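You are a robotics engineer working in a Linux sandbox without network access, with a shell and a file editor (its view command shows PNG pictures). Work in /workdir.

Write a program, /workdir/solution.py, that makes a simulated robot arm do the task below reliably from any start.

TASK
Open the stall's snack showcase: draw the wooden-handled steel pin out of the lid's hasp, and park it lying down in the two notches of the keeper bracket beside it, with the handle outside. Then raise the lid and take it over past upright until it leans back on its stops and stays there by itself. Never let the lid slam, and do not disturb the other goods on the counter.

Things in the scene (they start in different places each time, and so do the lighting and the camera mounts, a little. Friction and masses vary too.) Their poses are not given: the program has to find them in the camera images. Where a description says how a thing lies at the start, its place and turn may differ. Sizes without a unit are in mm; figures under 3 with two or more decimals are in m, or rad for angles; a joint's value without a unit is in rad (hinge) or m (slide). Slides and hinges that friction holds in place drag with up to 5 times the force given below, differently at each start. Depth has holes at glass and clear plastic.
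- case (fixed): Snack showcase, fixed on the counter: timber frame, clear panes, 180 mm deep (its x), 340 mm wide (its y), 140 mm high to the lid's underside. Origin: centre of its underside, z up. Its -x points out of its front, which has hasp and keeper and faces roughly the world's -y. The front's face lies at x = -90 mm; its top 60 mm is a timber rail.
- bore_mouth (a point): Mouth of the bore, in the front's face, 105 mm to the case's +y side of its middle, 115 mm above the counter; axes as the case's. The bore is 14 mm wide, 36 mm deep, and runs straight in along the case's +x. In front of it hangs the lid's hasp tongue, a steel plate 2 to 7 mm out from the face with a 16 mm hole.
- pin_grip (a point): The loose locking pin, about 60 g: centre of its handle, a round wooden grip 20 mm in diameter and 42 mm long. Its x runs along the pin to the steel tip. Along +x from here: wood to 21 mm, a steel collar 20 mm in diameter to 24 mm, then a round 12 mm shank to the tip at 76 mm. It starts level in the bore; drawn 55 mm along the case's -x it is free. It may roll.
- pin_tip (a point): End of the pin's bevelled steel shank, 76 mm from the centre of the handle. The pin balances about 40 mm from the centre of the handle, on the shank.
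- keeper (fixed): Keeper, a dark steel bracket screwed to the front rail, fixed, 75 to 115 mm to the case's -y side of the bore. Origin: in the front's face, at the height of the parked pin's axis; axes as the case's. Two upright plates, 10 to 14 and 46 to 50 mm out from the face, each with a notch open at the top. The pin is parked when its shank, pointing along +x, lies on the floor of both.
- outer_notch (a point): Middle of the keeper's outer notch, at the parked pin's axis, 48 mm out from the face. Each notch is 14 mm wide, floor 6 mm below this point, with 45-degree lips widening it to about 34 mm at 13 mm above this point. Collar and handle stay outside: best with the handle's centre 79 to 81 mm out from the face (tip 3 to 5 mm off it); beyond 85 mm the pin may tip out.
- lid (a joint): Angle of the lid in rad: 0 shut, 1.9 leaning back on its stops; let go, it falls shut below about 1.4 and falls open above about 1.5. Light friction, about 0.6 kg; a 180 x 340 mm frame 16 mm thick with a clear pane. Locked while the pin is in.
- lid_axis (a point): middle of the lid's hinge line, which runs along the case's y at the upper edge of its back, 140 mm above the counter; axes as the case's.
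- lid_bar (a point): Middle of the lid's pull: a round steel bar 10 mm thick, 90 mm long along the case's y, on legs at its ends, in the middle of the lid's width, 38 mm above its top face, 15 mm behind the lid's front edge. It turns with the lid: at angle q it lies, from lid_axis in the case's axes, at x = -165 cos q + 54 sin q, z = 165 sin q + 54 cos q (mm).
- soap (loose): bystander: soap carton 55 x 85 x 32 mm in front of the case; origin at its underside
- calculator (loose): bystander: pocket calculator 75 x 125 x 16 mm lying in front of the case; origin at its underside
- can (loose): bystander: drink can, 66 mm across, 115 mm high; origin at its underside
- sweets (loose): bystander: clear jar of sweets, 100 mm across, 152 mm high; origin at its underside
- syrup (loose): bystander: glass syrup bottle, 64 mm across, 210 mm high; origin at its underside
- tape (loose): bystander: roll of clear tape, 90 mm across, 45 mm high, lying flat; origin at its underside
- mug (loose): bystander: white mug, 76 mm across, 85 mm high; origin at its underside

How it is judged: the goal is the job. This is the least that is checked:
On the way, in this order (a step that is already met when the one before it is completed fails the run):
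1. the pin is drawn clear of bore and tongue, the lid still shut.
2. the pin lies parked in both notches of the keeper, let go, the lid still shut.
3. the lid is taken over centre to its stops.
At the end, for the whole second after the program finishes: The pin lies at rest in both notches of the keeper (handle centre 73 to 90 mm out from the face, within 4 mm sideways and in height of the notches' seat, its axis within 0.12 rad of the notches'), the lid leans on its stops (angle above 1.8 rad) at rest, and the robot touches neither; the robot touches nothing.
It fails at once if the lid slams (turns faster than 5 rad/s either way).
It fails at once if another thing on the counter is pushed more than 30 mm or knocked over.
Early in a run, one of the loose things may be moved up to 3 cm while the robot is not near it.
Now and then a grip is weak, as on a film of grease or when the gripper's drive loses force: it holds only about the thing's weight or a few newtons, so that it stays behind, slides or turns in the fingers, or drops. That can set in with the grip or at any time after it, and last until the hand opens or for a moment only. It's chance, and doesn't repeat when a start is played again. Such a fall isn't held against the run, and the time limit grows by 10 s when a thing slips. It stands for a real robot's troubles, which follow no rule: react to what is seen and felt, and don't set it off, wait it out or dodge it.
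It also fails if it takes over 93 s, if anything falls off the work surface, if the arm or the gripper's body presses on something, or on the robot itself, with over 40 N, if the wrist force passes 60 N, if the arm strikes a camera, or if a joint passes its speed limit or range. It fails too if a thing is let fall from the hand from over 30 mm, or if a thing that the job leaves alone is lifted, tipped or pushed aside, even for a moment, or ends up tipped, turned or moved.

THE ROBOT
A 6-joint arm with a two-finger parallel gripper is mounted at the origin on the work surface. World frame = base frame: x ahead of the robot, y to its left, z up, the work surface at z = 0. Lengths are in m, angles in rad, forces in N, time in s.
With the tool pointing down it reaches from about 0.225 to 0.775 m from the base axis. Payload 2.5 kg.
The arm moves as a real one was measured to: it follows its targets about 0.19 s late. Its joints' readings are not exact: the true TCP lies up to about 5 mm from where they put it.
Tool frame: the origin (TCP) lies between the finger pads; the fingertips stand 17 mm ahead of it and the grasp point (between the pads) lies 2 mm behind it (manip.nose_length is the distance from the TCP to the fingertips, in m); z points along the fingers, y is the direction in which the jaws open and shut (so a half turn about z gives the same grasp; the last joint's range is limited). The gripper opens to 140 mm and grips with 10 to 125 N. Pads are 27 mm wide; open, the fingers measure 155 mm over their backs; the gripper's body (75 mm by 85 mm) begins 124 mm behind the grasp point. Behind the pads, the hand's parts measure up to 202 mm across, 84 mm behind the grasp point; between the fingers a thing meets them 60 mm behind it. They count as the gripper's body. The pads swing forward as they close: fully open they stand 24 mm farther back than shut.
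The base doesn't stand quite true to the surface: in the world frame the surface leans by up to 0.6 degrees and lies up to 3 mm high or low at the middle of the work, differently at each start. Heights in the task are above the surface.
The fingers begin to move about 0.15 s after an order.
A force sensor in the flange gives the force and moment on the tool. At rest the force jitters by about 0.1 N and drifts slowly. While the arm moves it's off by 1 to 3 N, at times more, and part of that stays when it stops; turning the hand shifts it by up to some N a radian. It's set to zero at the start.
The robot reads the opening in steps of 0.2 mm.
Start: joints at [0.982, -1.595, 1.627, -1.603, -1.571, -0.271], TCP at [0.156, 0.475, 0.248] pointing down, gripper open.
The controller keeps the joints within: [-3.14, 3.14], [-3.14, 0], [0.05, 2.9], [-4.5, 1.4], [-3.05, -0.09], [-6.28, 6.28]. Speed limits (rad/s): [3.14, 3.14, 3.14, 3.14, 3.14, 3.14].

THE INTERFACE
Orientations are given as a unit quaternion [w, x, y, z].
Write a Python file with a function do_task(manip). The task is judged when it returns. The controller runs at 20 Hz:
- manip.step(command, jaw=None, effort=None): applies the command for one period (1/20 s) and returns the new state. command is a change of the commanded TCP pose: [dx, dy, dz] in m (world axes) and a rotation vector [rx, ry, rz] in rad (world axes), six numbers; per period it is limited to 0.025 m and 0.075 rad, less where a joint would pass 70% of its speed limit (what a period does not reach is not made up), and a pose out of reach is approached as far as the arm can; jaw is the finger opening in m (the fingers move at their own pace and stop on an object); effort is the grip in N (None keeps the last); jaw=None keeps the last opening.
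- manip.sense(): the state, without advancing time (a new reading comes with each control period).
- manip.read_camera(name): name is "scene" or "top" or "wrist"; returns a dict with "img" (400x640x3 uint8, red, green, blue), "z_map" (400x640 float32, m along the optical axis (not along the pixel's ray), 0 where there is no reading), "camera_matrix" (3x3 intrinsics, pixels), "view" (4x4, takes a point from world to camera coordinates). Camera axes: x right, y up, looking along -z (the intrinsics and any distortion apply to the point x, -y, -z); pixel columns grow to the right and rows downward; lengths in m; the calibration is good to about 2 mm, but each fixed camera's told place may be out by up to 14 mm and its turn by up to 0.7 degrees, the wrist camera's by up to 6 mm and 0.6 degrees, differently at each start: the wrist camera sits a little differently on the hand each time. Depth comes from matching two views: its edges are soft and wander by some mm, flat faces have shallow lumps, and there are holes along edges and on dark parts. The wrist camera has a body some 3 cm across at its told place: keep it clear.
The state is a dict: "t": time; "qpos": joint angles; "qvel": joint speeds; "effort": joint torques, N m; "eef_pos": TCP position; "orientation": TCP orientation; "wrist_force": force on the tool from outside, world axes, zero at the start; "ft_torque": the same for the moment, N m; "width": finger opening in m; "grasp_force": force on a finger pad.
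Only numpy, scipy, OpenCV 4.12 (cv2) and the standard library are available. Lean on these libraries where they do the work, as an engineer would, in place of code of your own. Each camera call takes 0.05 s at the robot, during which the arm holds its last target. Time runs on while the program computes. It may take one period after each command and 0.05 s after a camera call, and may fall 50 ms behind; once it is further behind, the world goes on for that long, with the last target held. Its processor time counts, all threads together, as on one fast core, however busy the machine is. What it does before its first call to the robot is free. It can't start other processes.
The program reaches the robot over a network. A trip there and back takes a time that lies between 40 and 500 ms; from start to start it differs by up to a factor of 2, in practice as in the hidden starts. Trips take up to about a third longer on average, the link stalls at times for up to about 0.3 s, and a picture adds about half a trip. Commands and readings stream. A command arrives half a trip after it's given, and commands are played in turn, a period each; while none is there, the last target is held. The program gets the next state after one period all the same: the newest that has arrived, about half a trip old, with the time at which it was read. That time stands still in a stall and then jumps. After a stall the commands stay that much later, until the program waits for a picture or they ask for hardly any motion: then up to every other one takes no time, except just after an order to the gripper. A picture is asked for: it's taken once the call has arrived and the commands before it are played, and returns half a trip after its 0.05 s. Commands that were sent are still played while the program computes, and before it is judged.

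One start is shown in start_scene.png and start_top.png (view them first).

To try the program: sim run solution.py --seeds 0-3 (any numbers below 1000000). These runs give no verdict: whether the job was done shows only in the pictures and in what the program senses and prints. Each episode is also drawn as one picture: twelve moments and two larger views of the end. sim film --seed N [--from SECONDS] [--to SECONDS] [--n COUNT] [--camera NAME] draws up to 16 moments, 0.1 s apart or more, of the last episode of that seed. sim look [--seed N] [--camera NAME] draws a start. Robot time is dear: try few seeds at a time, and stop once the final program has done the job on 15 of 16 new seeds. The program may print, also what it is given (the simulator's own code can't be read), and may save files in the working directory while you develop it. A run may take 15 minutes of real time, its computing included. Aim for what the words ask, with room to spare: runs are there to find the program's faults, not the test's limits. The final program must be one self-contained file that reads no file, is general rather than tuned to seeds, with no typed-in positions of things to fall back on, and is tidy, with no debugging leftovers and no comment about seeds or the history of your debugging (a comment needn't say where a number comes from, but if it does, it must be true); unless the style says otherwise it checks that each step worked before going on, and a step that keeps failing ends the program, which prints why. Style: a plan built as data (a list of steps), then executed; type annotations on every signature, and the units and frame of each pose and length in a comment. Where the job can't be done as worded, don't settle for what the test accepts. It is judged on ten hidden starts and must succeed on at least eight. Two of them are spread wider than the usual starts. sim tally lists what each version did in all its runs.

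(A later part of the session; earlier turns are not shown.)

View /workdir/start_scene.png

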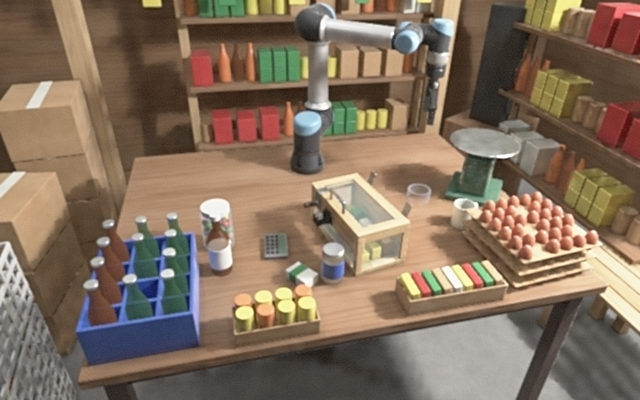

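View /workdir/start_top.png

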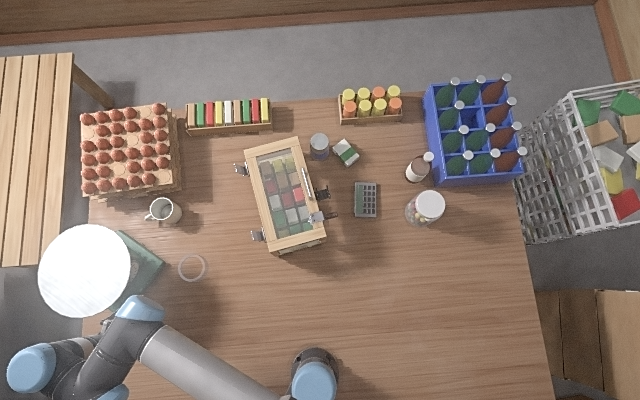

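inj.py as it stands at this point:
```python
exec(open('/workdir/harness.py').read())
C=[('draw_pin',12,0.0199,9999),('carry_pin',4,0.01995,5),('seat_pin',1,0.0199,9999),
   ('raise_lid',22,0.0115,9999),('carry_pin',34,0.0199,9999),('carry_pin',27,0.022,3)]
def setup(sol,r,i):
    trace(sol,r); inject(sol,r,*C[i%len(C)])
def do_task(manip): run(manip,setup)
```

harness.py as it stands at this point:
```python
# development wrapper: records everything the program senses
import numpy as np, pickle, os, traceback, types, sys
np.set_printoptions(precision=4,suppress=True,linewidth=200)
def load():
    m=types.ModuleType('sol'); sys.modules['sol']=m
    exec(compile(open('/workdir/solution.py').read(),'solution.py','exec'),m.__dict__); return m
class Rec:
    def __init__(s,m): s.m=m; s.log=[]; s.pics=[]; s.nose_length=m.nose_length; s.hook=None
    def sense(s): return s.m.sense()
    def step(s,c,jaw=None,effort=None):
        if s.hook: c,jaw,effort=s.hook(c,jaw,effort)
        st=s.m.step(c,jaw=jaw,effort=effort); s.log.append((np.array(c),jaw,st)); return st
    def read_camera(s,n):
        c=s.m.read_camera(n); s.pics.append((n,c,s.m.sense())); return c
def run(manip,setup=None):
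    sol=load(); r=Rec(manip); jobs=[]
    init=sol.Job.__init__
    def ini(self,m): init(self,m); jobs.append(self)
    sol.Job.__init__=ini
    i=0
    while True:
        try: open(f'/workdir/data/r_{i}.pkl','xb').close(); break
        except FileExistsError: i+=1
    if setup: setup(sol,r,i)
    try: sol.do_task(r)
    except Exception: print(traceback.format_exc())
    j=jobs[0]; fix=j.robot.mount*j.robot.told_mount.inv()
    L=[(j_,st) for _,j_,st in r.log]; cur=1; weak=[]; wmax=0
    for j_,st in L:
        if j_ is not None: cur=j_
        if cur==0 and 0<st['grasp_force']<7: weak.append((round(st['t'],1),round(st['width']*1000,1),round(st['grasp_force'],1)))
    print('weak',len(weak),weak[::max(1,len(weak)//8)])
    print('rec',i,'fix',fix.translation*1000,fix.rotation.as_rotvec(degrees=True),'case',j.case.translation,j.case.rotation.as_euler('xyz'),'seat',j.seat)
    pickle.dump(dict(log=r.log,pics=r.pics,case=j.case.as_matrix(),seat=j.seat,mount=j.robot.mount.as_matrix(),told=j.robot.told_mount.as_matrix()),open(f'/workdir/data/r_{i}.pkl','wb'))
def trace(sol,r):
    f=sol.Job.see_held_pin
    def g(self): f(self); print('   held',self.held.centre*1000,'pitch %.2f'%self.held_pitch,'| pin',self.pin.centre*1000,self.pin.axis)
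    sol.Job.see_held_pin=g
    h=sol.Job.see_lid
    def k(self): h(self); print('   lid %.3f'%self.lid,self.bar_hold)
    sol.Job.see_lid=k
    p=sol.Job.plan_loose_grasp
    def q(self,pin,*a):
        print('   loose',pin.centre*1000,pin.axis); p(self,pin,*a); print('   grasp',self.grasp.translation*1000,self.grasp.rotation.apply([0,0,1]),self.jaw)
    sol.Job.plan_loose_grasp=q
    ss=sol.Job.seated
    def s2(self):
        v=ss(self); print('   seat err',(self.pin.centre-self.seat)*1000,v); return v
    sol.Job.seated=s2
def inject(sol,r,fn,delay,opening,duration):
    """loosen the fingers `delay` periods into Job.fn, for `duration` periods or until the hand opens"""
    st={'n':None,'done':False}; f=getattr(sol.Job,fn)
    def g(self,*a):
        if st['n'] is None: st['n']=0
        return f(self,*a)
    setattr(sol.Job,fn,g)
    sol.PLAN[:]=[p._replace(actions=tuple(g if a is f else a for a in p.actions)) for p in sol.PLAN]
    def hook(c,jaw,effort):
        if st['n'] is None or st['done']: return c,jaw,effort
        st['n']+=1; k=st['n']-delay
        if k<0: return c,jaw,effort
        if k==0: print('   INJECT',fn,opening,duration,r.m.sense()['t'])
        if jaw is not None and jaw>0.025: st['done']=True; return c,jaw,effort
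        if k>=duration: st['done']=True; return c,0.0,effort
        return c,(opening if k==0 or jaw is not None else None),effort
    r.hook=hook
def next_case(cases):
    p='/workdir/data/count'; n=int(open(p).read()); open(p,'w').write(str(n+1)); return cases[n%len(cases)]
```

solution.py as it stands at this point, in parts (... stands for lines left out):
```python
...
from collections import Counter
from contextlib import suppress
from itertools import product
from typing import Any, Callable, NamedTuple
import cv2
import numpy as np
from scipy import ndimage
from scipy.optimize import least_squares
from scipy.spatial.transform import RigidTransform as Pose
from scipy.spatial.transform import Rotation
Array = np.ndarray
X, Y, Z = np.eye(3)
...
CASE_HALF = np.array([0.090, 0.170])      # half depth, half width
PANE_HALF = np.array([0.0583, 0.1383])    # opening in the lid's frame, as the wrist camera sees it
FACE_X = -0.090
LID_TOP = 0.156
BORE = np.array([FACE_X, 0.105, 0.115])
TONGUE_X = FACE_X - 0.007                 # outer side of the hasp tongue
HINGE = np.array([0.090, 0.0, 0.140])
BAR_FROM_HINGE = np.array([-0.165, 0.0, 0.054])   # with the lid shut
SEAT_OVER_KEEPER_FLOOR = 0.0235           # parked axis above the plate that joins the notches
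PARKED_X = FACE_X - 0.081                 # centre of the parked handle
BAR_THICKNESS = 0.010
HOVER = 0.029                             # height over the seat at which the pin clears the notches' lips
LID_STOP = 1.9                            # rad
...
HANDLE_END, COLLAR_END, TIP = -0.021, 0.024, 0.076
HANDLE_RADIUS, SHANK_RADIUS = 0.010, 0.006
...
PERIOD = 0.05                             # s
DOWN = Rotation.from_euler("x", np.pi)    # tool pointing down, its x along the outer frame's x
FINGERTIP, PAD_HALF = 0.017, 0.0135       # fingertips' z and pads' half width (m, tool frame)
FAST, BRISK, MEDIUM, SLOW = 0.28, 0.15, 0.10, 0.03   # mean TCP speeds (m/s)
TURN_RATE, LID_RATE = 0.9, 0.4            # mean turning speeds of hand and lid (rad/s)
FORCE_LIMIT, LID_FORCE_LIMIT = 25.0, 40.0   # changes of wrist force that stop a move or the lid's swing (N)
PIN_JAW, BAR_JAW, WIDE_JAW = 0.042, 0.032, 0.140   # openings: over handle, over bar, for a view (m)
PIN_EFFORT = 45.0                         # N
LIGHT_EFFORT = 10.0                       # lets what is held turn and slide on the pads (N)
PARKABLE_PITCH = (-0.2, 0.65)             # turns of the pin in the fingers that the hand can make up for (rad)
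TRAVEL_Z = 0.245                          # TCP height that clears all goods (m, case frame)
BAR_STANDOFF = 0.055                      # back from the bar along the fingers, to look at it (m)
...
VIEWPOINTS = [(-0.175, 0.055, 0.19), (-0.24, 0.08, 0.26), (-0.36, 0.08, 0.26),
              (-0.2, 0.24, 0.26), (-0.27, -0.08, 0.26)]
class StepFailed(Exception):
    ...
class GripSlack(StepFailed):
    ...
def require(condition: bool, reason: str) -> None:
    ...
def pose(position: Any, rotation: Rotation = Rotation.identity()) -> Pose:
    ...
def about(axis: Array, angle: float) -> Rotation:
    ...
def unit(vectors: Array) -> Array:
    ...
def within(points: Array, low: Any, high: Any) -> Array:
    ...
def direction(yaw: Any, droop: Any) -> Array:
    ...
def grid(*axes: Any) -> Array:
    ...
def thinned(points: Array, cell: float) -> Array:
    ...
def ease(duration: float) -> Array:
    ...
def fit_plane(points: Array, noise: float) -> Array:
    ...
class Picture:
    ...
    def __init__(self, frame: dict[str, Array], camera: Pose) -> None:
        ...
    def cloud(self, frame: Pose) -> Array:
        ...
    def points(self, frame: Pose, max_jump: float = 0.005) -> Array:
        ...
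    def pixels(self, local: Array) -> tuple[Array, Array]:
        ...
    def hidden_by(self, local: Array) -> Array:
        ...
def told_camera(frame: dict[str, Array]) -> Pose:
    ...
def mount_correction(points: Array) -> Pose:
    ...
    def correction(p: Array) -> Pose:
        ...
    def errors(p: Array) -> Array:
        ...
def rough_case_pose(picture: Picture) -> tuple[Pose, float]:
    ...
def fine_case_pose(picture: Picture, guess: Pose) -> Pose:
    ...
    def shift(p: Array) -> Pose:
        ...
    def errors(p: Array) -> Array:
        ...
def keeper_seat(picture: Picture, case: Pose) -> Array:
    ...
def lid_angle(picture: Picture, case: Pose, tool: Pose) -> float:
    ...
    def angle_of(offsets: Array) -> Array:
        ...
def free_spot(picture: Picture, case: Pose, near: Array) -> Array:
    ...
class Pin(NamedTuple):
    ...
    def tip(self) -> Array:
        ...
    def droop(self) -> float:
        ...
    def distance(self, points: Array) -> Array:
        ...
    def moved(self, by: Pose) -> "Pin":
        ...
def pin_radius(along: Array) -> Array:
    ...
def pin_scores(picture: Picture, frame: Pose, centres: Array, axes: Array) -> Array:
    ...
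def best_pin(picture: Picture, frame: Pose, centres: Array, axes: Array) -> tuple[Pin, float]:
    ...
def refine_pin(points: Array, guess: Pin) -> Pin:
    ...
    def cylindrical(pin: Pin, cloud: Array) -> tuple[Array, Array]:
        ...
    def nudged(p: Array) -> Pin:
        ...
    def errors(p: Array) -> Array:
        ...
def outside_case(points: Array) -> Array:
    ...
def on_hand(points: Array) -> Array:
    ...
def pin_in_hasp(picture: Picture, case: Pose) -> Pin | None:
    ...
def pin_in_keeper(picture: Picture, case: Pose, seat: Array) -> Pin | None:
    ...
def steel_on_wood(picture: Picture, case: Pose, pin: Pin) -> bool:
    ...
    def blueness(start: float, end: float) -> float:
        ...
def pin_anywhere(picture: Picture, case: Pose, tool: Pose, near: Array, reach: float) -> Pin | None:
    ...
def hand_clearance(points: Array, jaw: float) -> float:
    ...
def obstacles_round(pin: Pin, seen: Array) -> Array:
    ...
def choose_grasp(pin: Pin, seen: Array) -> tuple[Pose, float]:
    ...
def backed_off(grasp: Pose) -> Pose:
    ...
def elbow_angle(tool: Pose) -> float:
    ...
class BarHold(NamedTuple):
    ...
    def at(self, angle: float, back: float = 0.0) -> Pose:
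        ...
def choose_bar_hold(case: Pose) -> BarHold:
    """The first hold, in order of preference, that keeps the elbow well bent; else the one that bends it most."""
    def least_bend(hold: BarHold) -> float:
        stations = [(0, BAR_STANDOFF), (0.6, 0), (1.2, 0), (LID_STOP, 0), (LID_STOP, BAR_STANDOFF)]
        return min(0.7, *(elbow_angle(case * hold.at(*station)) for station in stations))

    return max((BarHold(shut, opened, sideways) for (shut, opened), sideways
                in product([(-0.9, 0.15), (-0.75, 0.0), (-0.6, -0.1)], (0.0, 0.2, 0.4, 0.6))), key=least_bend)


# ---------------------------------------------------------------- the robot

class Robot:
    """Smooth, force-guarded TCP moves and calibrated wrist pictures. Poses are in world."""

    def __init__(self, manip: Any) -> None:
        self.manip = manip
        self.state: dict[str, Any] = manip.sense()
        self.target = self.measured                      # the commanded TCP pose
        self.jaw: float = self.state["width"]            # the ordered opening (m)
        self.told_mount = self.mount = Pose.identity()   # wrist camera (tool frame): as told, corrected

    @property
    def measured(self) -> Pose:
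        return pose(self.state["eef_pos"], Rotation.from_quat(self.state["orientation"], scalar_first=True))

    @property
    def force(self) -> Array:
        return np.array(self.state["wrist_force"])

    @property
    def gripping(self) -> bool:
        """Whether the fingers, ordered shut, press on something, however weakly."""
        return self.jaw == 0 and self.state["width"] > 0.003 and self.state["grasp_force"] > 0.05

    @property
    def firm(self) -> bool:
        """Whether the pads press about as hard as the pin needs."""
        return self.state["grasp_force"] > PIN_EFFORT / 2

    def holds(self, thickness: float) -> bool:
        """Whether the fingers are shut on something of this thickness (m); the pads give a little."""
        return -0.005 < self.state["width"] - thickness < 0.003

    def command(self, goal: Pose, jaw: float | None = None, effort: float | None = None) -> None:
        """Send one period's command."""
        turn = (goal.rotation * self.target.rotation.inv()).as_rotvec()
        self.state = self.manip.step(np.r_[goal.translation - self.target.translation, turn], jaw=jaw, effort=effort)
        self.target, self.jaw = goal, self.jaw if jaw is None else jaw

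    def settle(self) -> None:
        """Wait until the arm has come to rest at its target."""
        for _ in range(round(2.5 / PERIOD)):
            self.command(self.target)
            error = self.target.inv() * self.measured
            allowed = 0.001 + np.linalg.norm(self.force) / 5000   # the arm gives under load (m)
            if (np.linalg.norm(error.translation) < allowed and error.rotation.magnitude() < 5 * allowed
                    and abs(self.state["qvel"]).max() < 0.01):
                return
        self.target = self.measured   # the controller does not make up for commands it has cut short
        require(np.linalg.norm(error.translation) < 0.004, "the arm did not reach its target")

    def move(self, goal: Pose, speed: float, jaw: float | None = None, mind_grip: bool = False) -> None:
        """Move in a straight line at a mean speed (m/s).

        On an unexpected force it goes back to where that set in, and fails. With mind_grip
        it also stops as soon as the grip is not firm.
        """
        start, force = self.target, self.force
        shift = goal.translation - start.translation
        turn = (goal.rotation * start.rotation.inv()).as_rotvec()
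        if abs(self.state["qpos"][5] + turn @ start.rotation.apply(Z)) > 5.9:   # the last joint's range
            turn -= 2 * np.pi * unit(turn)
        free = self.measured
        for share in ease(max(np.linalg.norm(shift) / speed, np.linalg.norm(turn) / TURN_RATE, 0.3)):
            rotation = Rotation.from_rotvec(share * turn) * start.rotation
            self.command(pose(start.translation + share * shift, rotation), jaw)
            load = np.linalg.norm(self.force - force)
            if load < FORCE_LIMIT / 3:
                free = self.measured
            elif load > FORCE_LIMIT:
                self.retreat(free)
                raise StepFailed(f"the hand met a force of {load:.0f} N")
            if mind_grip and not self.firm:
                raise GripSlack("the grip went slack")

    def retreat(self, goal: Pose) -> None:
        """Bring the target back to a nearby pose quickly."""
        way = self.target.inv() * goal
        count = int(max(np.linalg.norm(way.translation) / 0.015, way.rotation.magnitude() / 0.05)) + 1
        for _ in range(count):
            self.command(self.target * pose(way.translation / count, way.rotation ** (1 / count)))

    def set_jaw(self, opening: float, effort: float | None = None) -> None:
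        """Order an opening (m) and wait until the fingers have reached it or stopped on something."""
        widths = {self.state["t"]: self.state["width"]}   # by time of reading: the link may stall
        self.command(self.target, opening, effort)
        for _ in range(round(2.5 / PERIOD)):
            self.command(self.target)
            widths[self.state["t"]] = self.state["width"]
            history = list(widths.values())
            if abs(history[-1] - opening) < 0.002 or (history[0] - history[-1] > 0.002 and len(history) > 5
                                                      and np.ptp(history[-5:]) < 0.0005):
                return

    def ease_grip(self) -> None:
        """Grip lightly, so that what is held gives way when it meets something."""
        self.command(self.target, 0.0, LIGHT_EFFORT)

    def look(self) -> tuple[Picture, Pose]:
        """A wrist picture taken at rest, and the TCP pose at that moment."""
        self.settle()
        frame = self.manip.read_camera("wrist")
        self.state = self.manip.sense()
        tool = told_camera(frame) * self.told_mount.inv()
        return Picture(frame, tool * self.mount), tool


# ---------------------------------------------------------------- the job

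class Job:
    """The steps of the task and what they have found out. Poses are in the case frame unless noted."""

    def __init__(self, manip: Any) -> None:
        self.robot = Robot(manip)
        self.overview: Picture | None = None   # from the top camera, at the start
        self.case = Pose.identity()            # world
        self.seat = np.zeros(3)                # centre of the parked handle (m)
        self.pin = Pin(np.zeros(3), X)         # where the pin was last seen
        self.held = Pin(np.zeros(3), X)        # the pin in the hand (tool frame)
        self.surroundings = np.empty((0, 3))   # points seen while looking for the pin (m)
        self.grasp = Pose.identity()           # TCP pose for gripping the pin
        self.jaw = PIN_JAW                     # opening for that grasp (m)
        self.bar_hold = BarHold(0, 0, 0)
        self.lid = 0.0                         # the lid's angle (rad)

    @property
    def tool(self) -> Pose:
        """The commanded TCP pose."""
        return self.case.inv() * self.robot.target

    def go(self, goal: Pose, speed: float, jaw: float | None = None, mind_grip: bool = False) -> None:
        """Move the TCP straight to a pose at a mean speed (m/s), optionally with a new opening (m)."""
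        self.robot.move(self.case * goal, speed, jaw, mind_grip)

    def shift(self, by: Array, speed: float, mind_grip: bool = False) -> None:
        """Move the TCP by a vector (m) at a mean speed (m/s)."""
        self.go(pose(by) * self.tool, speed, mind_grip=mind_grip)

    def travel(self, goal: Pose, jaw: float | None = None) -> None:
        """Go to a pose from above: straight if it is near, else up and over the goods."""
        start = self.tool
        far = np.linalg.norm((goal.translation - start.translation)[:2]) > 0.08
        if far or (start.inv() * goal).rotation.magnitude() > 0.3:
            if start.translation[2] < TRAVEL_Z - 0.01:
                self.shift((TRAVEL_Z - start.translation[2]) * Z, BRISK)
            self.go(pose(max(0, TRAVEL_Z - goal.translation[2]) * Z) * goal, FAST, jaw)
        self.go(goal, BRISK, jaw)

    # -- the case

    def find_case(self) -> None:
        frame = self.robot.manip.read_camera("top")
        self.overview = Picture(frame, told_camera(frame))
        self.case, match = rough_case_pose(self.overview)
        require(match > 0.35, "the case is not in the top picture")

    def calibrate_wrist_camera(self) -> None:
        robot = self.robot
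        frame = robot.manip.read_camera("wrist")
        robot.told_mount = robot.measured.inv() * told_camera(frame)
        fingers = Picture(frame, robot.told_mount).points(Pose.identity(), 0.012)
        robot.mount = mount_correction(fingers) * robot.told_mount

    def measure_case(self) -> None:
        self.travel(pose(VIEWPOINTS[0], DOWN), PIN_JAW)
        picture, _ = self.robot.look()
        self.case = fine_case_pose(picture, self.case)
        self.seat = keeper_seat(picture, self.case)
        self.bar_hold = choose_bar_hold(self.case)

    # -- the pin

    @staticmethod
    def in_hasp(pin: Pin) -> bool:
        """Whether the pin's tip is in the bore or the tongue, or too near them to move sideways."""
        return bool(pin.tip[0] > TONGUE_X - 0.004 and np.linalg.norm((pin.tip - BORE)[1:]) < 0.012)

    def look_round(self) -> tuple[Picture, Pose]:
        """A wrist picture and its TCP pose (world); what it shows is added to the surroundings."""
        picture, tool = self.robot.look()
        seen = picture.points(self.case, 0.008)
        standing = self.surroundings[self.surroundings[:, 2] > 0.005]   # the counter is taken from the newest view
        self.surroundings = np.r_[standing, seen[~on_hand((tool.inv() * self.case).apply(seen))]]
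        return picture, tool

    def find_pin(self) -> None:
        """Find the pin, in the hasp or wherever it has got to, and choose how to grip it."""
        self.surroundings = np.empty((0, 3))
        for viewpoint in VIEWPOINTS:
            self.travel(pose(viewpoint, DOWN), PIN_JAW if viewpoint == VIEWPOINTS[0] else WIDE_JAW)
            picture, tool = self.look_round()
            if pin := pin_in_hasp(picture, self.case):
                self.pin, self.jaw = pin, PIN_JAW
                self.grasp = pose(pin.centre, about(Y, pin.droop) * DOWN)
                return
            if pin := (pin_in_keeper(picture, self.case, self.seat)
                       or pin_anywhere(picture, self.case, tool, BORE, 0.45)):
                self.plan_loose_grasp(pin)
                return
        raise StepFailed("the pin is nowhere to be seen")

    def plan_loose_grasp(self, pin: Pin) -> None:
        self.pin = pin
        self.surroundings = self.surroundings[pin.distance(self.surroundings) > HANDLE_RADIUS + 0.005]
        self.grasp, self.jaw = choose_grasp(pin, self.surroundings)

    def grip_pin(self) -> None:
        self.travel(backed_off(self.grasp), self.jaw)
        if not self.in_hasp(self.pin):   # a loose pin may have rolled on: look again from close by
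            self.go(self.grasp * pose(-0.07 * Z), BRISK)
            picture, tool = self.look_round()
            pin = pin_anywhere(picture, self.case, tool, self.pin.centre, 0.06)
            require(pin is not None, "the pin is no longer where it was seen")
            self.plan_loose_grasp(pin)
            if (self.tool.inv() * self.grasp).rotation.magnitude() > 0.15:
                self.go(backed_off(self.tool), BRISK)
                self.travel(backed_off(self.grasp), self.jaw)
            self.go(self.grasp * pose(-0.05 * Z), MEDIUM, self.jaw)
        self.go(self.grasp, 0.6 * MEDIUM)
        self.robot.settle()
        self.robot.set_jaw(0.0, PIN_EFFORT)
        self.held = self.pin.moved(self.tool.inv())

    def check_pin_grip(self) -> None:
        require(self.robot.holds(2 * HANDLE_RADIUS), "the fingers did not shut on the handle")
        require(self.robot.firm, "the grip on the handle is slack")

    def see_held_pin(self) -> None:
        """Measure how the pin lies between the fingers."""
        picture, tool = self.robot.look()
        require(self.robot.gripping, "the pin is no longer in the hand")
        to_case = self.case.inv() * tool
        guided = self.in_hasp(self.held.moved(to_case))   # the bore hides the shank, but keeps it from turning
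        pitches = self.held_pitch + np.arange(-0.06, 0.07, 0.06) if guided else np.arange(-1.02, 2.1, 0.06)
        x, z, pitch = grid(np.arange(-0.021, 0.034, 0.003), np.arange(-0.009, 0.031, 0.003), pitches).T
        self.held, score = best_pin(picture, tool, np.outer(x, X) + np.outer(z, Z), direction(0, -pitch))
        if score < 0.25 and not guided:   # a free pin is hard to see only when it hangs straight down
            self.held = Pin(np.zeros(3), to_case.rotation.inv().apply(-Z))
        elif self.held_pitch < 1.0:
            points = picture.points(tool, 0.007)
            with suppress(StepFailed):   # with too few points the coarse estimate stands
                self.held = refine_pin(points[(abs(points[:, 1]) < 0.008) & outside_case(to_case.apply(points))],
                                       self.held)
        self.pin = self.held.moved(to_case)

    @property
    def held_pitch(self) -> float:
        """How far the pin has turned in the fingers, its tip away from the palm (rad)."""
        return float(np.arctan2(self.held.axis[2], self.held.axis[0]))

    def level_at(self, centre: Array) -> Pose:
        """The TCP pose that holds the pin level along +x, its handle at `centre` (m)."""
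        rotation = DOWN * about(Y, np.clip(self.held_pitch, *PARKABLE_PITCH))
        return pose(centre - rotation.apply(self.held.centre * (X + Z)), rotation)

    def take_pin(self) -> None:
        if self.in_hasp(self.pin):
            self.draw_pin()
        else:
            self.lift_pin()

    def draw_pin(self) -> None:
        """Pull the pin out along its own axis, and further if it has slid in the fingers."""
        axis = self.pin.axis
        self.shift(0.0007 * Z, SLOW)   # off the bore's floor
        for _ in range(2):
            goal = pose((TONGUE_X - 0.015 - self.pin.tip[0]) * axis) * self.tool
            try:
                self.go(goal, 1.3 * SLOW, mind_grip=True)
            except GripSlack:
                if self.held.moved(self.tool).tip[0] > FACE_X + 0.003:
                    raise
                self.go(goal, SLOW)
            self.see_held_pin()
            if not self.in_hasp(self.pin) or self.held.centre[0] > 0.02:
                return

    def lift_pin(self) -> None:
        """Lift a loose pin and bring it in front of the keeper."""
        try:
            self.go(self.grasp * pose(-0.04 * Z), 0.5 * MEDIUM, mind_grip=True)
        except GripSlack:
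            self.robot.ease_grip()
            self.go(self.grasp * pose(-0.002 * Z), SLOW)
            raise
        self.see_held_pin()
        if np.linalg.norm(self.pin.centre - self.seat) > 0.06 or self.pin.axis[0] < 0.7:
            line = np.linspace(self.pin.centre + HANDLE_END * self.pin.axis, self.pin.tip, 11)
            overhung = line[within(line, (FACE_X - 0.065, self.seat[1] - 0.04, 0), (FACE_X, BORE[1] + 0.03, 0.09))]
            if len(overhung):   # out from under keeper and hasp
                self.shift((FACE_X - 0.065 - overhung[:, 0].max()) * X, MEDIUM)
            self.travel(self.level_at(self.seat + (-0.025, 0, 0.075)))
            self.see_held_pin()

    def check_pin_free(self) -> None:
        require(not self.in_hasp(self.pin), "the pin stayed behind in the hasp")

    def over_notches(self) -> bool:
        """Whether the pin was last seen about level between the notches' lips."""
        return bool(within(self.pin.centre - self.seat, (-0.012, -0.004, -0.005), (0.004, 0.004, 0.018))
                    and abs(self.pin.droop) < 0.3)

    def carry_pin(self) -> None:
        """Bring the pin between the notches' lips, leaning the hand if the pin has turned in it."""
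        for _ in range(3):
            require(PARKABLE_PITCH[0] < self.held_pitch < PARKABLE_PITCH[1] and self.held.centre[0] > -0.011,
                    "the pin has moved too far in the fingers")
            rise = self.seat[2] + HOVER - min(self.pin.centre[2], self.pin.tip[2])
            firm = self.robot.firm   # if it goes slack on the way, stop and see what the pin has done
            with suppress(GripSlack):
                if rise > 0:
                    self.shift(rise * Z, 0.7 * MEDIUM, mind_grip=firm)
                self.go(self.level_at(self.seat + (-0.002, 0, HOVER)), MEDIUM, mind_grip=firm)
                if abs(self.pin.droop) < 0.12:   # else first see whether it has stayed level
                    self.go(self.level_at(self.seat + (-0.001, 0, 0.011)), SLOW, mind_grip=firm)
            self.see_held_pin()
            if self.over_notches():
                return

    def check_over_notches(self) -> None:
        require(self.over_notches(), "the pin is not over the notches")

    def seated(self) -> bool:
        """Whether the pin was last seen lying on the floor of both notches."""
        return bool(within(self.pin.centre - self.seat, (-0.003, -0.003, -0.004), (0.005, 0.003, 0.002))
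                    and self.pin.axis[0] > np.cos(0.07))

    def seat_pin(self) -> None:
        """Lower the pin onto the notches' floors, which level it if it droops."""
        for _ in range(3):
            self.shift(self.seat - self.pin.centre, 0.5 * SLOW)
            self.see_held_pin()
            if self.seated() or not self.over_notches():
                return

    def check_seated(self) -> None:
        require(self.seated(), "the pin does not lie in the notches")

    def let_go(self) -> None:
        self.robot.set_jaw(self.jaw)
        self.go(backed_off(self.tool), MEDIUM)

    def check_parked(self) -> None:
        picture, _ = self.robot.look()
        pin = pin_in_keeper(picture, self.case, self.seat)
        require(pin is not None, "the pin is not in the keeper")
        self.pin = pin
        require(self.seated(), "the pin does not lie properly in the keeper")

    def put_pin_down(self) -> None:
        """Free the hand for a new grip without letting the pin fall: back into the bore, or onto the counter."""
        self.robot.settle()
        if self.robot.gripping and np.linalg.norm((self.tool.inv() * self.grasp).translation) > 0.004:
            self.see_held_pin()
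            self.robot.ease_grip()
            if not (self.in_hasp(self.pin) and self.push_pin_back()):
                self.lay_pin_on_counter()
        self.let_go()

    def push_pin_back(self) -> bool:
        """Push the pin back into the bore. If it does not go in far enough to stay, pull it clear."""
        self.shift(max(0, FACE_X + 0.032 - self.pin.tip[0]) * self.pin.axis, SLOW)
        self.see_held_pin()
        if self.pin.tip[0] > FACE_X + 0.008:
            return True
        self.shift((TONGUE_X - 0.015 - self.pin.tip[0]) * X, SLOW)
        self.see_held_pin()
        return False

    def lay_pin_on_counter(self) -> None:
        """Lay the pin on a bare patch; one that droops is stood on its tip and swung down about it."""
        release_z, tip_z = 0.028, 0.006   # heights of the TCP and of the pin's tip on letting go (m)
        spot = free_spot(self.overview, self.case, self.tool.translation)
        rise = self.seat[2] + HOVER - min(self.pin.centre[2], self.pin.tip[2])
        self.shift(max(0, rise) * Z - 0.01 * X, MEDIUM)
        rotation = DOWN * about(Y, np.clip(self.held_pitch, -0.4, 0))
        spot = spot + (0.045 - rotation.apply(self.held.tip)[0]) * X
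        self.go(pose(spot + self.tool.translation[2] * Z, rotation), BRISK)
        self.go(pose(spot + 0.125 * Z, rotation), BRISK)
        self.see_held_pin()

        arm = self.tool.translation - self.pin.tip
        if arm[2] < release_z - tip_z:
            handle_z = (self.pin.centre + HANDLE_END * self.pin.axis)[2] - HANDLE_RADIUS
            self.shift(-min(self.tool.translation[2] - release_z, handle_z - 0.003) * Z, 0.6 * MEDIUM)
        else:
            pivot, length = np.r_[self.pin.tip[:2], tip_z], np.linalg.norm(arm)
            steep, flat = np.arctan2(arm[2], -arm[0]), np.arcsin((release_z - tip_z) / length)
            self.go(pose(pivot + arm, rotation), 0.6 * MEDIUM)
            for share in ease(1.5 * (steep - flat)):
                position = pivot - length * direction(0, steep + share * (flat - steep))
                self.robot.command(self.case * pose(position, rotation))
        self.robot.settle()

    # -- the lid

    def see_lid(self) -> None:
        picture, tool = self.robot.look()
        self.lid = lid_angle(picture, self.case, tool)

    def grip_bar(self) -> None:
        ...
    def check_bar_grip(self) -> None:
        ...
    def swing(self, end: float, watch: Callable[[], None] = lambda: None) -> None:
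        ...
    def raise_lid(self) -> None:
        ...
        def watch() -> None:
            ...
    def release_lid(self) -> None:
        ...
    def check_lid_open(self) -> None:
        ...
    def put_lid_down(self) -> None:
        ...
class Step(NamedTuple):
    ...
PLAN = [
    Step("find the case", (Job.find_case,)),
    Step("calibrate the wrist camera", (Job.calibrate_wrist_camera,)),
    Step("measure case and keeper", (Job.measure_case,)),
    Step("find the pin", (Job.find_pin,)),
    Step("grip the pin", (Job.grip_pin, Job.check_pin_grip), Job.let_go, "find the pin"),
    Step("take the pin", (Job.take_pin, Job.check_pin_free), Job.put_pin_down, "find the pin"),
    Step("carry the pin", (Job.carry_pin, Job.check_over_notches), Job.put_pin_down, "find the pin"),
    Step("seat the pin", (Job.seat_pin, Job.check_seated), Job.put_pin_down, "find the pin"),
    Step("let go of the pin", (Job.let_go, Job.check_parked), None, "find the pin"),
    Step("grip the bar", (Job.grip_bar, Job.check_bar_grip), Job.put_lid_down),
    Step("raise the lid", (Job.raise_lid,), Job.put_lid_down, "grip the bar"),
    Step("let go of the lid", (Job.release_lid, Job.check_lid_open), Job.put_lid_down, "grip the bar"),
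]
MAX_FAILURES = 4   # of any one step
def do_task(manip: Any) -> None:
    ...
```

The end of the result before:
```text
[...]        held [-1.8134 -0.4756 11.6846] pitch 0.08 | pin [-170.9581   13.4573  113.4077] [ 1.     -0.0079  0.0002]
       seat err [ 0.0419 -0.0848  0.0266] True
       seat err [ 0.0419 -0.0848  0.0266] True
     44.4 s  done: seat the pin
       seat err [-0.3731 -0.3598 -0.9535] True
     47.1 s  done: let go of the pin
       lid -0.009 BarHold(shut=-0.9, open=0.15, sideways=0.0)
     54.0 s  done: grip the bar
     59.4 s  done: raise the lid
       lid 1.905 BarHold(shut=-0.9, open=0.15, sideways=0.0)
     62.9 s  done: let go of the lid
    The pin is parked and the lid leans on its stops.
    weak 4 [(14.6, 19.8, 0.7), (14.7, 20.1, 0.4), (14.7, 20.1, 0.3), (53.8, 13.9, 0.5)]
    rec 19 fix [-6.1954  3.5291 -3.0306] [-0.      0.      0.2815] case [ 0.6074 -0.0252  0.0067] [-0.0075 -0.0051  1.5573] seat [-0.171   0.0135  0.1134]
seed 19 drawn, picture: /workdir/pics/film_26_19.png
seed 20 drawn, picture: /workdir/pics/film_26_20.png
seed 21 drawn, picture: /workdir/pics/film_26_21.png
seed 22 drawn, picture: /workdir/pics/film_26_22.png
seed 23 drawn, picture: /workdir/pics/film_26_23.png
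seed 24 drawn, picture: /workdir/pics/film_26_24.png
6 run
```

```bash
cd /workdir; ls -la data/r_17.pkl; sim film --seed 21 --from 27.5 --to 30.77 --n 16 --camera wrist; sim tally | tail -3
```

View /workdir/pics/film_26_21.png

```text
-rw-r--r-- 1 agent agent 0 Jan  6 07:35 data/r_17.pkl
picture: /workdir/pics/part_1_21.png
version 7, dev.py: 6 runs, on seeds 13-18; peak wrist force 23 N, highest fall 0 mm, largest shift of a thing to be left alone 0 mm
version 8, inj.py: 6 runs, on seeds 19-24; peak wrist force 61 N, highest fall 41 mm, largest shift of a thing to be left alone 1 mm
The program as it stands hasn't run.
```

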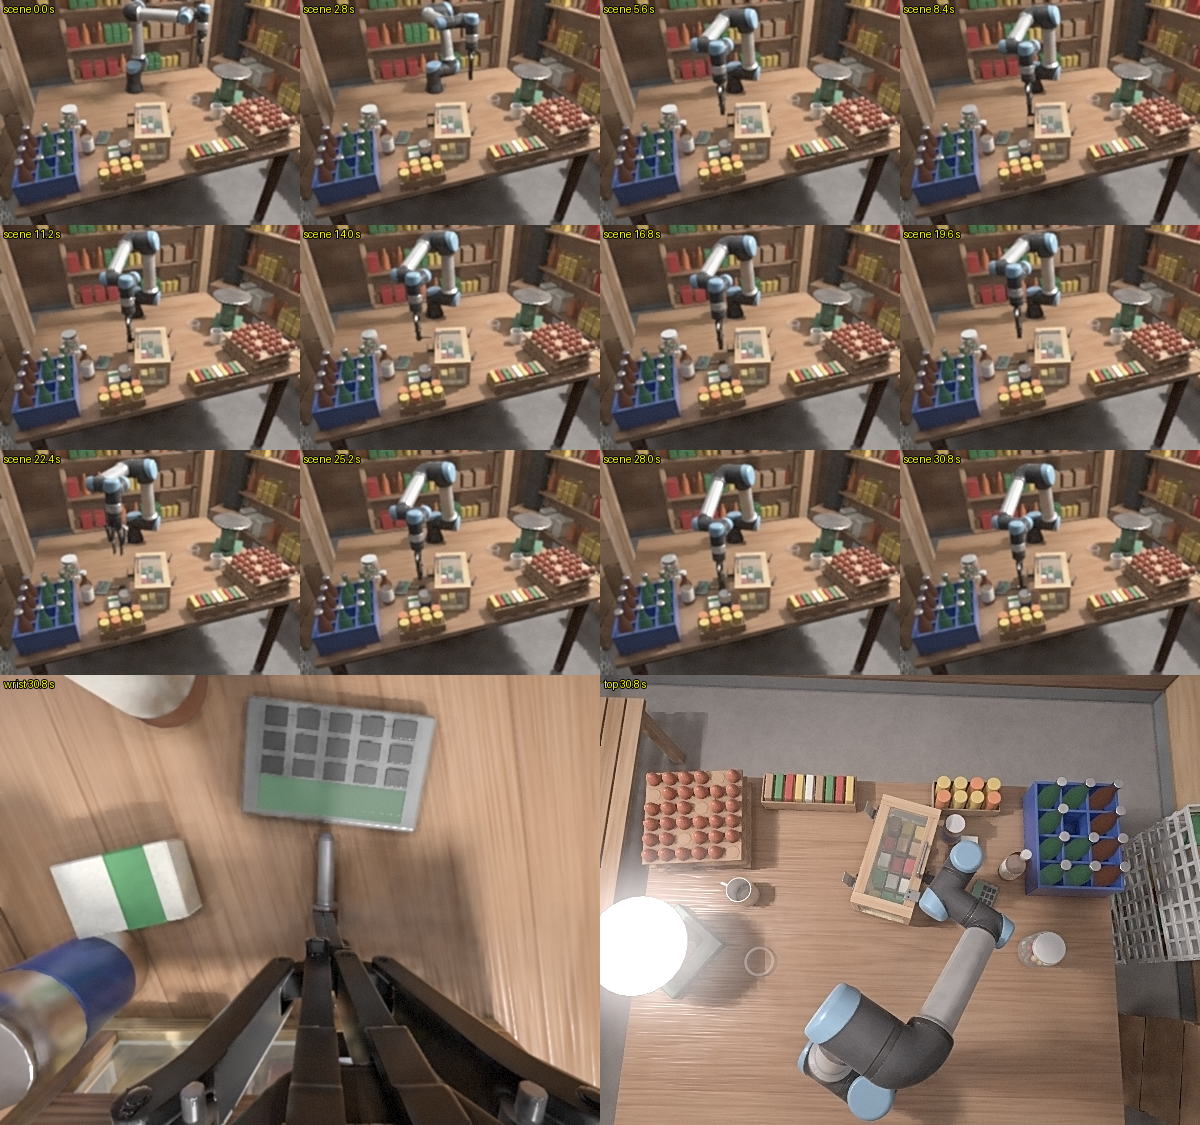

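```bash
cd /workdir; python3 - <<'E'
s=open('solution.py').read()
def between(a,b,new):
    global s
    i=s.index(a); j=s.index(b,i); s=s[:i]+new+s[j:]
def rep(a,b):
    global s
    assert s.count(a)==1,(a,s.count(a)); s=s.replace(a,b)
rep('''            self.robot.ease_grip()
            self.go(self.grasp * pose(-0.002 * Z), SLOW)
            raise
''','''            # Let go low down, but high enough for shut fingers to miss the pin if it has already dropped.
            self.robot.ease_grip()
            self.go(self.grasp * pose(-0.022 * Z), SLOW)
            self.robot.settle()
            self.robot.set_jaw(self.jaw)
            raise
''')
between("    def lay_pin_on_counter(","    # -- the lid",'''    def lay_pin_on_counter(self) -> None:
        """Lay the pin on a bare patch; one that droops is stood on its tip and swung down about it."""
        # Heights on letting go (m). At tcp_z shut fingers still miss the pin if it has dropped out.
        tcp_z, tip_z = FINGERTIP + 2 * HANDLE_RADIUS + 0.005, SHANK_RADIUS
        spot = free_spot(self.overview, self.case, self.tool.translation)
        rise = self.seat[2] + HOVER - min(self.pin.centre[2], self.pin.tip[2])
        self.shift(max(0, rise) * Z - 0.01 * X, MEDIUM)
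        rotation = DOWN * about(Y, np.clip(self.held_pitch, -0.4, 0))
        spot = spot + (0.045 - rotation.apply(self.held.tip)[0]) * X
        self.go(pose(spot + self.tool.translation[2] * Z, rotation), BRISK)
        self.go(pose(spot + 0.125 * Z, rotation), BRISK)
        self.see_held_pin()

        arm = self.tool.translation - self.pin.tip
        if arm[2] < tcp_z - tip_z:   # a pin that stays this level is held well, so the hand may go lower
            lowest = min(self.pin.tip[2], (self.pin.centre + HANDLE_END * self.pin.axis)[2]) - HANDLE_RADIUS
            self.shift(-min(self.tool.translation[2] - tcp_z + 0.012, lowest) * Z, 0.6 * MEDIUM)
        else:
            pivot, length = np.r_[self.pin.tip[:2], tip_z], np.linalg.norm(arm)
            steep, flat = np.arctan2(arm[2], -arm[0]), np.arcsin((tcp_z - tip_z) / length)
            self.go(pose(pivot + arm, rotation), 0.6 * MEDIUM)
            for share in ease(1.5 * (steep - flat)):
                position = pivot - length * direction(0, steep + share * (flat - steep))
                self.robot.command(self.case * pose(position, rotation))
        self.robot.settle()

''')
open('solution.py','w').write(s)
h=open('harness.py').read()
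h=h.replace("if s.hook: c,jaw,effort=s.hook(c,jaw,effort)","for h in s.hooks: c,jaw,effort=h(c,jaw,effort)").replace("s.hook=None","s.hooks=[]").replace("r.hook=hook","r.hooks.append(hook)")
h=h.replace("except Exception: print","except BaseException: print")
open('harness.py','w').write(h)
E
cat > inj.py <<'E'
exec(open('/workdir/harness.py').read())
def refirm(sol,r):
    """droop to hanging, then the grip comes back"""
    inject(sol,r,'carry_pin',1,0.0199,14)
C=[lambda s,r:(inject(s,r,'carry_pin',20,0.022,3),inject(s,r,'lift_pin',8,0.022,3)),
   refirm,
   lambda s,r:inject(s,r,'draw_pin',17,0.0199,9999),
   lambda s,r:(inject(s,r,'carry_pin',31,0.022,3),inject(s,r,'lift_pin',8,0.0199,9999))]
def setup(sol,r,i):
    trace(sol,r); C[i%len(C)](sol,r)
def do_task(manip): run(manip,setup)
E
sim run inj.py --seeds 25-28 | grep -v "done: \(find the case\|calib\|measure\)\|seat err"; sim tally | tail -2
```

```text
seed 25: ran (68.01 s, 2.86 s of it while the program computed)
  peaks (forces smoothed over 0.04 s; joint_speed as a share of its limit): {'wrist_N': 11.25, 'joint_speed': 0.45}
  printed:
      6.6 s  done: find the pin
      9.6 s  done: grip the pin
       held [ 0.4007 -0.3885  0.6687] pitch -0.01 | pin [-187.5353  105.6369  113.5049] [ 0.9999 -0.0113  0.0127]
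     12.3 s  done: take the pin
       INJECT carry_pin 0.022 3 13.875
     15.3 s  failed: carry the pin: the pin is no longer in the hand
       loose [-163.8947  -24.7736   11.2844] [ 0.5898 -0.8038 -0.0775]
       grasp [-167.9796  -19.2068   26.4784] [ 0.2836 -0.3865 -0.8776] 0.036
     18.0 s  done: find the pin
       loose [-163.6801  -24.8794   11.3042] [ 0.5812 -0.8107 -0.0707]
       grasp [-167.7449  -19.2092   26.4342] [ 0.2793 -0.3896 -0.8776] 0.036
     25.2 s  done: grip the pin
       INJECT lift_pin 0.0199 9999 25.5667
     27.7 s  failed: take the pin: the grip went slack
       loose [-170.9156  -12.6524   11.2439] [ 0.5821 -0.8096 -0.0748]
       grasp [-175.4788   -6.3059   25.2877] [ 0.1444 -0.2009 -0.9689] 0.036
     32.5 s  done: find the pin
       loose [-171.0324  -12.3801   11.6842] [ 0.5849 -0.808  -0.0712]
       grasp [-175.6848   -5.9534   25.6781] [ 0.1451 -0.2004 -0.9689] 0.036
     39.8 s  done: grip the pin
       held [ 3.7752 -0.3298 16.0064] pitch 0.32 | pin [-176.7298   -3.8844   49.7941] [ 0.5811 -0.8108 -0.0703]
       held [ 4.1027 -0.3826 16.1429] pitch 0.32 | pin [-195.6462   -1.2662  188.2531] [ 1.      0.0014 -0.0004]
     45.5 s  done: take the pin
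       held [ 6.0942 -0.2778 16.8133] pitch 0.32 | pin [-169.8964   -1.3659  124.2752] [ 1.     -0.0063 -0.0017]
     47.8 s  done: carry the pin
       held [ 3.7897 -0.3522 16.0253] pitch 0.32 | pin [-173.43     -1.5928  113.3326] [ 1.     -0.0054 -0.0015]
     49.4 s  done: seat the pin
     51.6 s  done: let go of the pin
       lid -0.005 BarHold(shut=-0.9, open=0.15, sideways=0.0)
     58.0 s  done: grip the bar
     63.1 s  done: raise the lid
       lid 1.908 BarHold(shut=-0.9, open=0.15, sideways=0.0)
     66.5 s  done: let go of the lid
    The pin is parked and the lid leans on its stops.
    weak 2 [(9.3, 21.7, 0.2), (14.3, 20.7, 0.0)]
    rec 23 fix [ 1.3083  2.7857 -0.7608] [-0.     -0.      0.2878] case [ 0.5601 -0.0921  0.0048] [0.008  0.0067 1.4811] seat [-0.171  -0.0017  0.1133]
seed 26: ran (68.83 s, 3.08 s of it while the program computed)
  peaks (forces smoothed over 0.04 s; joint_speed as a share of its limit): {'wrist_N': 13.61, 'joint_speed': 0.4}
  printed:
      6.7 s  done: find the pin
      9.7 s  done: grip the pin
       held [ 1.239  -0.2855  0.0871] pitch -0.01 | pin [-186.7254  105.9901  114.1295] [ 0.9999 -0.0105  0.0094]
     12.6 s  done: take the pin
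       INJECT carry_pin 0.022 3 13.7167
     15.3 s  failed: carry the pin: the pin is no longer in the hand
       loose [-191.2548   -4.7186   10.48  ] [ 0.9224  0.3774 -0.0824]
       grasp [-189.41     -3.9637   21.4073] [ 0. -0. -1.] 0.036
     20.4 s  done: find the pin
       loose [-191.8037   -6.3859   11.4054] [ 0.9342  0.3483 -0.077 ]
       grasp [-189.9353   -5.6893   22.2729] [ 0. -0. -1.] 0.036
     26.8 s  done: grip the pin
       INJECT lift_pin 0.022 3 27.1
     29.4 s  failed: take the pin: the grip went slack
       loose [-193.1222   -6.4473   10.9657] [ 0.9474  0.312  -0.0718]
       grasp [-191.2274   -5.8233   21.7755] [ 0. -0. -1.] 0.036
     33.5 s  done: find the pin
       loose [-193.208    -6.6053   11.3868] [ 0.9412  0.3275 -0.0827]
       grasp [-191.3255   -5.9503   22.3173] [ 0. -0. -1.] 0.036
     40.1 s  done: grip the pin
       held [-1.4623 -0.2502 11.2546] pitch 0.08 | pin [-192.7714   -6.1436   50.9891] [ 0.9415  0.3283 -0.0755]
       held [-1.3371 -0.183  11.2947] pitch 0.08 | pin [-195.8661   12.3911  188.0909] [ 1.      0.0003 -0.0029]
     45.6 s  done: take the pin
       held [-1.1461 -0.1937 11.2768] pitch 0.08 | pin [-171.8031   12.408   124.1525] [ 1.      0.0037 -0.0013]
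     47.9 s  done: carry the pin
       held [-1.4431 -0.2433 11.2111] pitch 0.08 | pin [-171.3011   12.2227  113.2195] [ 1.      0.0011 -0.0017]
     49.7 s  done: seat the pin
     52.2 s  done: let go of the pin
       lid -0.000 BarHold(shut=-0.9, open=0.15, sideways=0.0)
     58.9 s  done: grip the bar
     64.0 s  done: raise the lid
       lid 1.898 BarHold(shut=-0.9, open=0.15, sideways=0.0)
     67.3 s  done: let go of the lid
    The pin is parked and the lid leans on its stops.
    weak 1 [(9.4, 19.6, 4.3)]
    rec 20 fix [3.4269 0.2421 0.3007] [-0.      0.     -0.3095] case [0.6327 0.062  0.0005] [0.0012 0.0118 1.6711] seat [-0.171   0.0122  0.1132]
seed 27: ran (59.13 s, 1.52 s of it while the program computed)
  peaks (forces smoothed over 0.04 s; joint_speed as a share of its limit): {'wrist_N': 22.76, 'joint_speed': 0.37}
  printed:
      6.1 s  done: find the pin
      9.0 s  done: grip the pin
       held [ 1.361   0.3687 -0.0841] pitch -0.01 | pin [-186.6234  104.7599  114.1763] [0.9999 0.0027 0.0105]
     11.9 s  done: take the pin
       INJECT carry_pin 0.0199 14 11.925
       held [-6.  0.  0.] pitch 1.44 | pin [-193.9966  105.1263  141.2987] [ 0.1305  0.0001 -0.9915]
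     13.5 s  failed: carry the pin: the pin has moved too far in the fingers
       held [-6.  0.  0.] pitch 1.44 | pin [-193.9964  105.1274  141.3083] [ 0.1305  0.0001 -0.9915]
       held [-3.  0.  6.] pitch 1.50 | pin [-166.9079  185.0316  118.9766] [ 0.0708  0.0001 -0.9975]
       loose [-242.079   184.1917   11.3478] [ 0.9962 -0.0371 -0.0794]
       grasp [-240.0867  184.1175   22.2425] [-0. -0. -1.] 0.036
     24.6 s  done: find the pin
       loose [-241.4866  184.869    12.4579] [ 0.9968 -0.0153 -0.0789]
       grasp [-239.493   184.8384   23.3463] [-0. -0. -1.] 0.036
     31.1 s  done: grip the pin
       held [-2.2687  0.2738 11.3655] pitch 0.08 | pin [-241.761   184.6293   51.9293] [ 0.9969 -0.0152 -0.0776]
       held [-2.6125  0.3251 11.3232] pitch 0.08 | pin [-196.3505   21.8529  188.2268] [ 1.      0.0022 -0.    ]
     36.4 s  done: take the pin
       held [-4.2141  0.3761 11.1612] pitch 0.08 | pin [-173.6143   21.8064  124.2415] [ 1.      0.0003 -0.0005]
     38.7 s  done: carry the pin
       held [-2.6665  0.284  11.3612] pitch 0.08 | pin [-169.5012   22.2351  113.1709] [1.     0.0008 0.0004]
     40.5 s  done: seat the pin
     42.8 s  done: let go of the pin
       lid -0.017 BarHold(shut=-0.9, open=0.15, sideways=0.2)
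     49.3 s  done: grip the bar
     54.6 s  done: raise the lid
       lid 1.905 BarHold(shut=-0.9, open=0.15, sideways=0.2)
     57.6 s  done: let go of the lid
    The pin is parked and the lid leans on its stops.
    weak 9 [(12.7, 19.8, 1.0), (12.7, 19.8, 1.0), (12.8, 19.8, 1.0), (12.8, 19.8, 1.0), (12.9, 19.8, 1.0), (12.9, 19.8, 1.0), (12.9, 19.8, 1.0), (13.0, 19.8, 1.0), (30.8, 21.9, 0.2)]
    rec 21 fix [-1.6747 -4.682  -3.2014] [-0.      0.      0.2556] case [0.6295 0.1278 0.0097] [-0.0187 -0.0067  1.4555] seat [-0.171   0.0221  0.1132]
seed 28: ran (74.33 s, 2.53 s of it while the program computed)
  peaks (forces smoothed over 0.04 s; joint_speed as a share of its limit): {'wrist_N': 12.35, 'joint_speed': 0.38}
  printed:
      6.7 s  done: find the pin
      9.9 s  done: grip the pin
       INJECT draw_pin 0.0199 9999 10.7083
       held [-0.  0.  6.] pitch 1.20 | pin [-187.9803  105.7098  107.9349] [ 0.3624  0.0001 -0.932 ]
     13.1 s  done: take the pin
     13.1 s  failed: carry the pin: the pin has moved too far in the fingers
       held [-3. -0. -3.] pitch 1.20 | pin [-190.9917  105.709   116.9348] [ 0.3624  0.0001 -0.932 ]
       held [-0.  0.  6.] pitch 1.20 | pin [-174.5288  215.0324  118.973 ] [ 0.3624  0.0001 -0.932 ]
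       loose [-228.7537  214.402    10.1741] [ 0.9973  0.0012 -0.0739]
       grasp [-226.7591  214.4044   21.008 ] [ 0. -0. -1.] 0.036
     24.6 s  done: find the pin
       loose [-229.456   214.9416   12.3551] [ 0.997  -0.0009 -0.0776]
       grasp [-227.462   214.9398   23.2296] [-0. -0. -1.] 0.036
     31.5 s  done: grip the pin
     33.7 s  failed: take the pin: the grip went slack
       loose [-235.4116  214.2776   10.3968] [ 0.9972  0.0021 -0.075 ]
       grasp [-233.4173  214.2818   21.2419] [ 0. -0. -1.] 0.036
     38.0 s  done: find the pin
       loose [-234.9842  214.8489   12.4778] [ 0.9966 -0.0079 -0.0814]
       grasp [-232.9909  214.8331   23.3944] [-0. -0. -1.] 0.036
     44.8 s  done: grip the pin
       held [-1.6769  0.0275 11.2966] pitch 0.08 | pin [-234.6549  214.8512   52.0606] [ 0.9971 -0.005  -0.0766]
       held [-1.7778  0.09   11.3402] pitch 0.08 | pin [-196.0967    3.4753  187.9271] [ 1.     -0.002  -0.0011]
     50.7 s  done: take the pin
       held [-2.0345 -0.1009 11.2478] pitch 0.08 | pin [-172.2629    3.6719  124.0557] [ 1.     -0.0018 -0.0004]
     53.0 s  done: carry the pin
       held [-1.3778  0.0289 11.366 ] pitch 0.08 | pin [-170.3365    3.4059  112.9536] [ 1.     -0.0005  0.0006]
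     54.8 s  done: seat the pin
     57.2 s  done: let go of the pin
       lid -0.012 BarHold(shut=-0.9, open=0.15, sideways=0.2)
     64.1 s  done: grip the bar
     69.4 s  done: raise the lid
       lid 1.908 BarHold(shut=-0.9, open=0.15, sideways=0.2)
     72.8 s  done: let go of the lid
    The pin is parked and the lid leans on its stops.
    weak 8 [(31.6, 19.8, 2.8), (31.7, 19.8, 1.2), (31.7, 19.8, 1.2), (31.8, 19.8, 1.1), (31.8, 19.8, 1.1), (31.9, 19.8, 1.1), (31.9, 19.8, 1.1), (31.9, 19.8, 1.1)]
    rec 22 fix [-3.5261  1.3174 -3.2415] [0.     0.     0.0873] case [0.5865 0.0337 0.0083] [-0.0142 -0.0073  1.2965] seat [-0.171   0.0035  0.113 ]
seed 25 drawn, picture: /workdir/pics/film_30_25.png
seed 26 drawn, picture: /workdir/pics/film_30_26.png
seed 27 drawn, picture: /workdir/pics/film_30_27.png
seed 28 drawn, picture: /workdir/pics/film_30_28.png
4 run
version 9, inj.py: 4 runs, on seeds 25-28; peak wrist force 23 N, highest fall 101 mm, largest shift of a thing to be left alone 0 mm
The program as it stands hasn't run.
```

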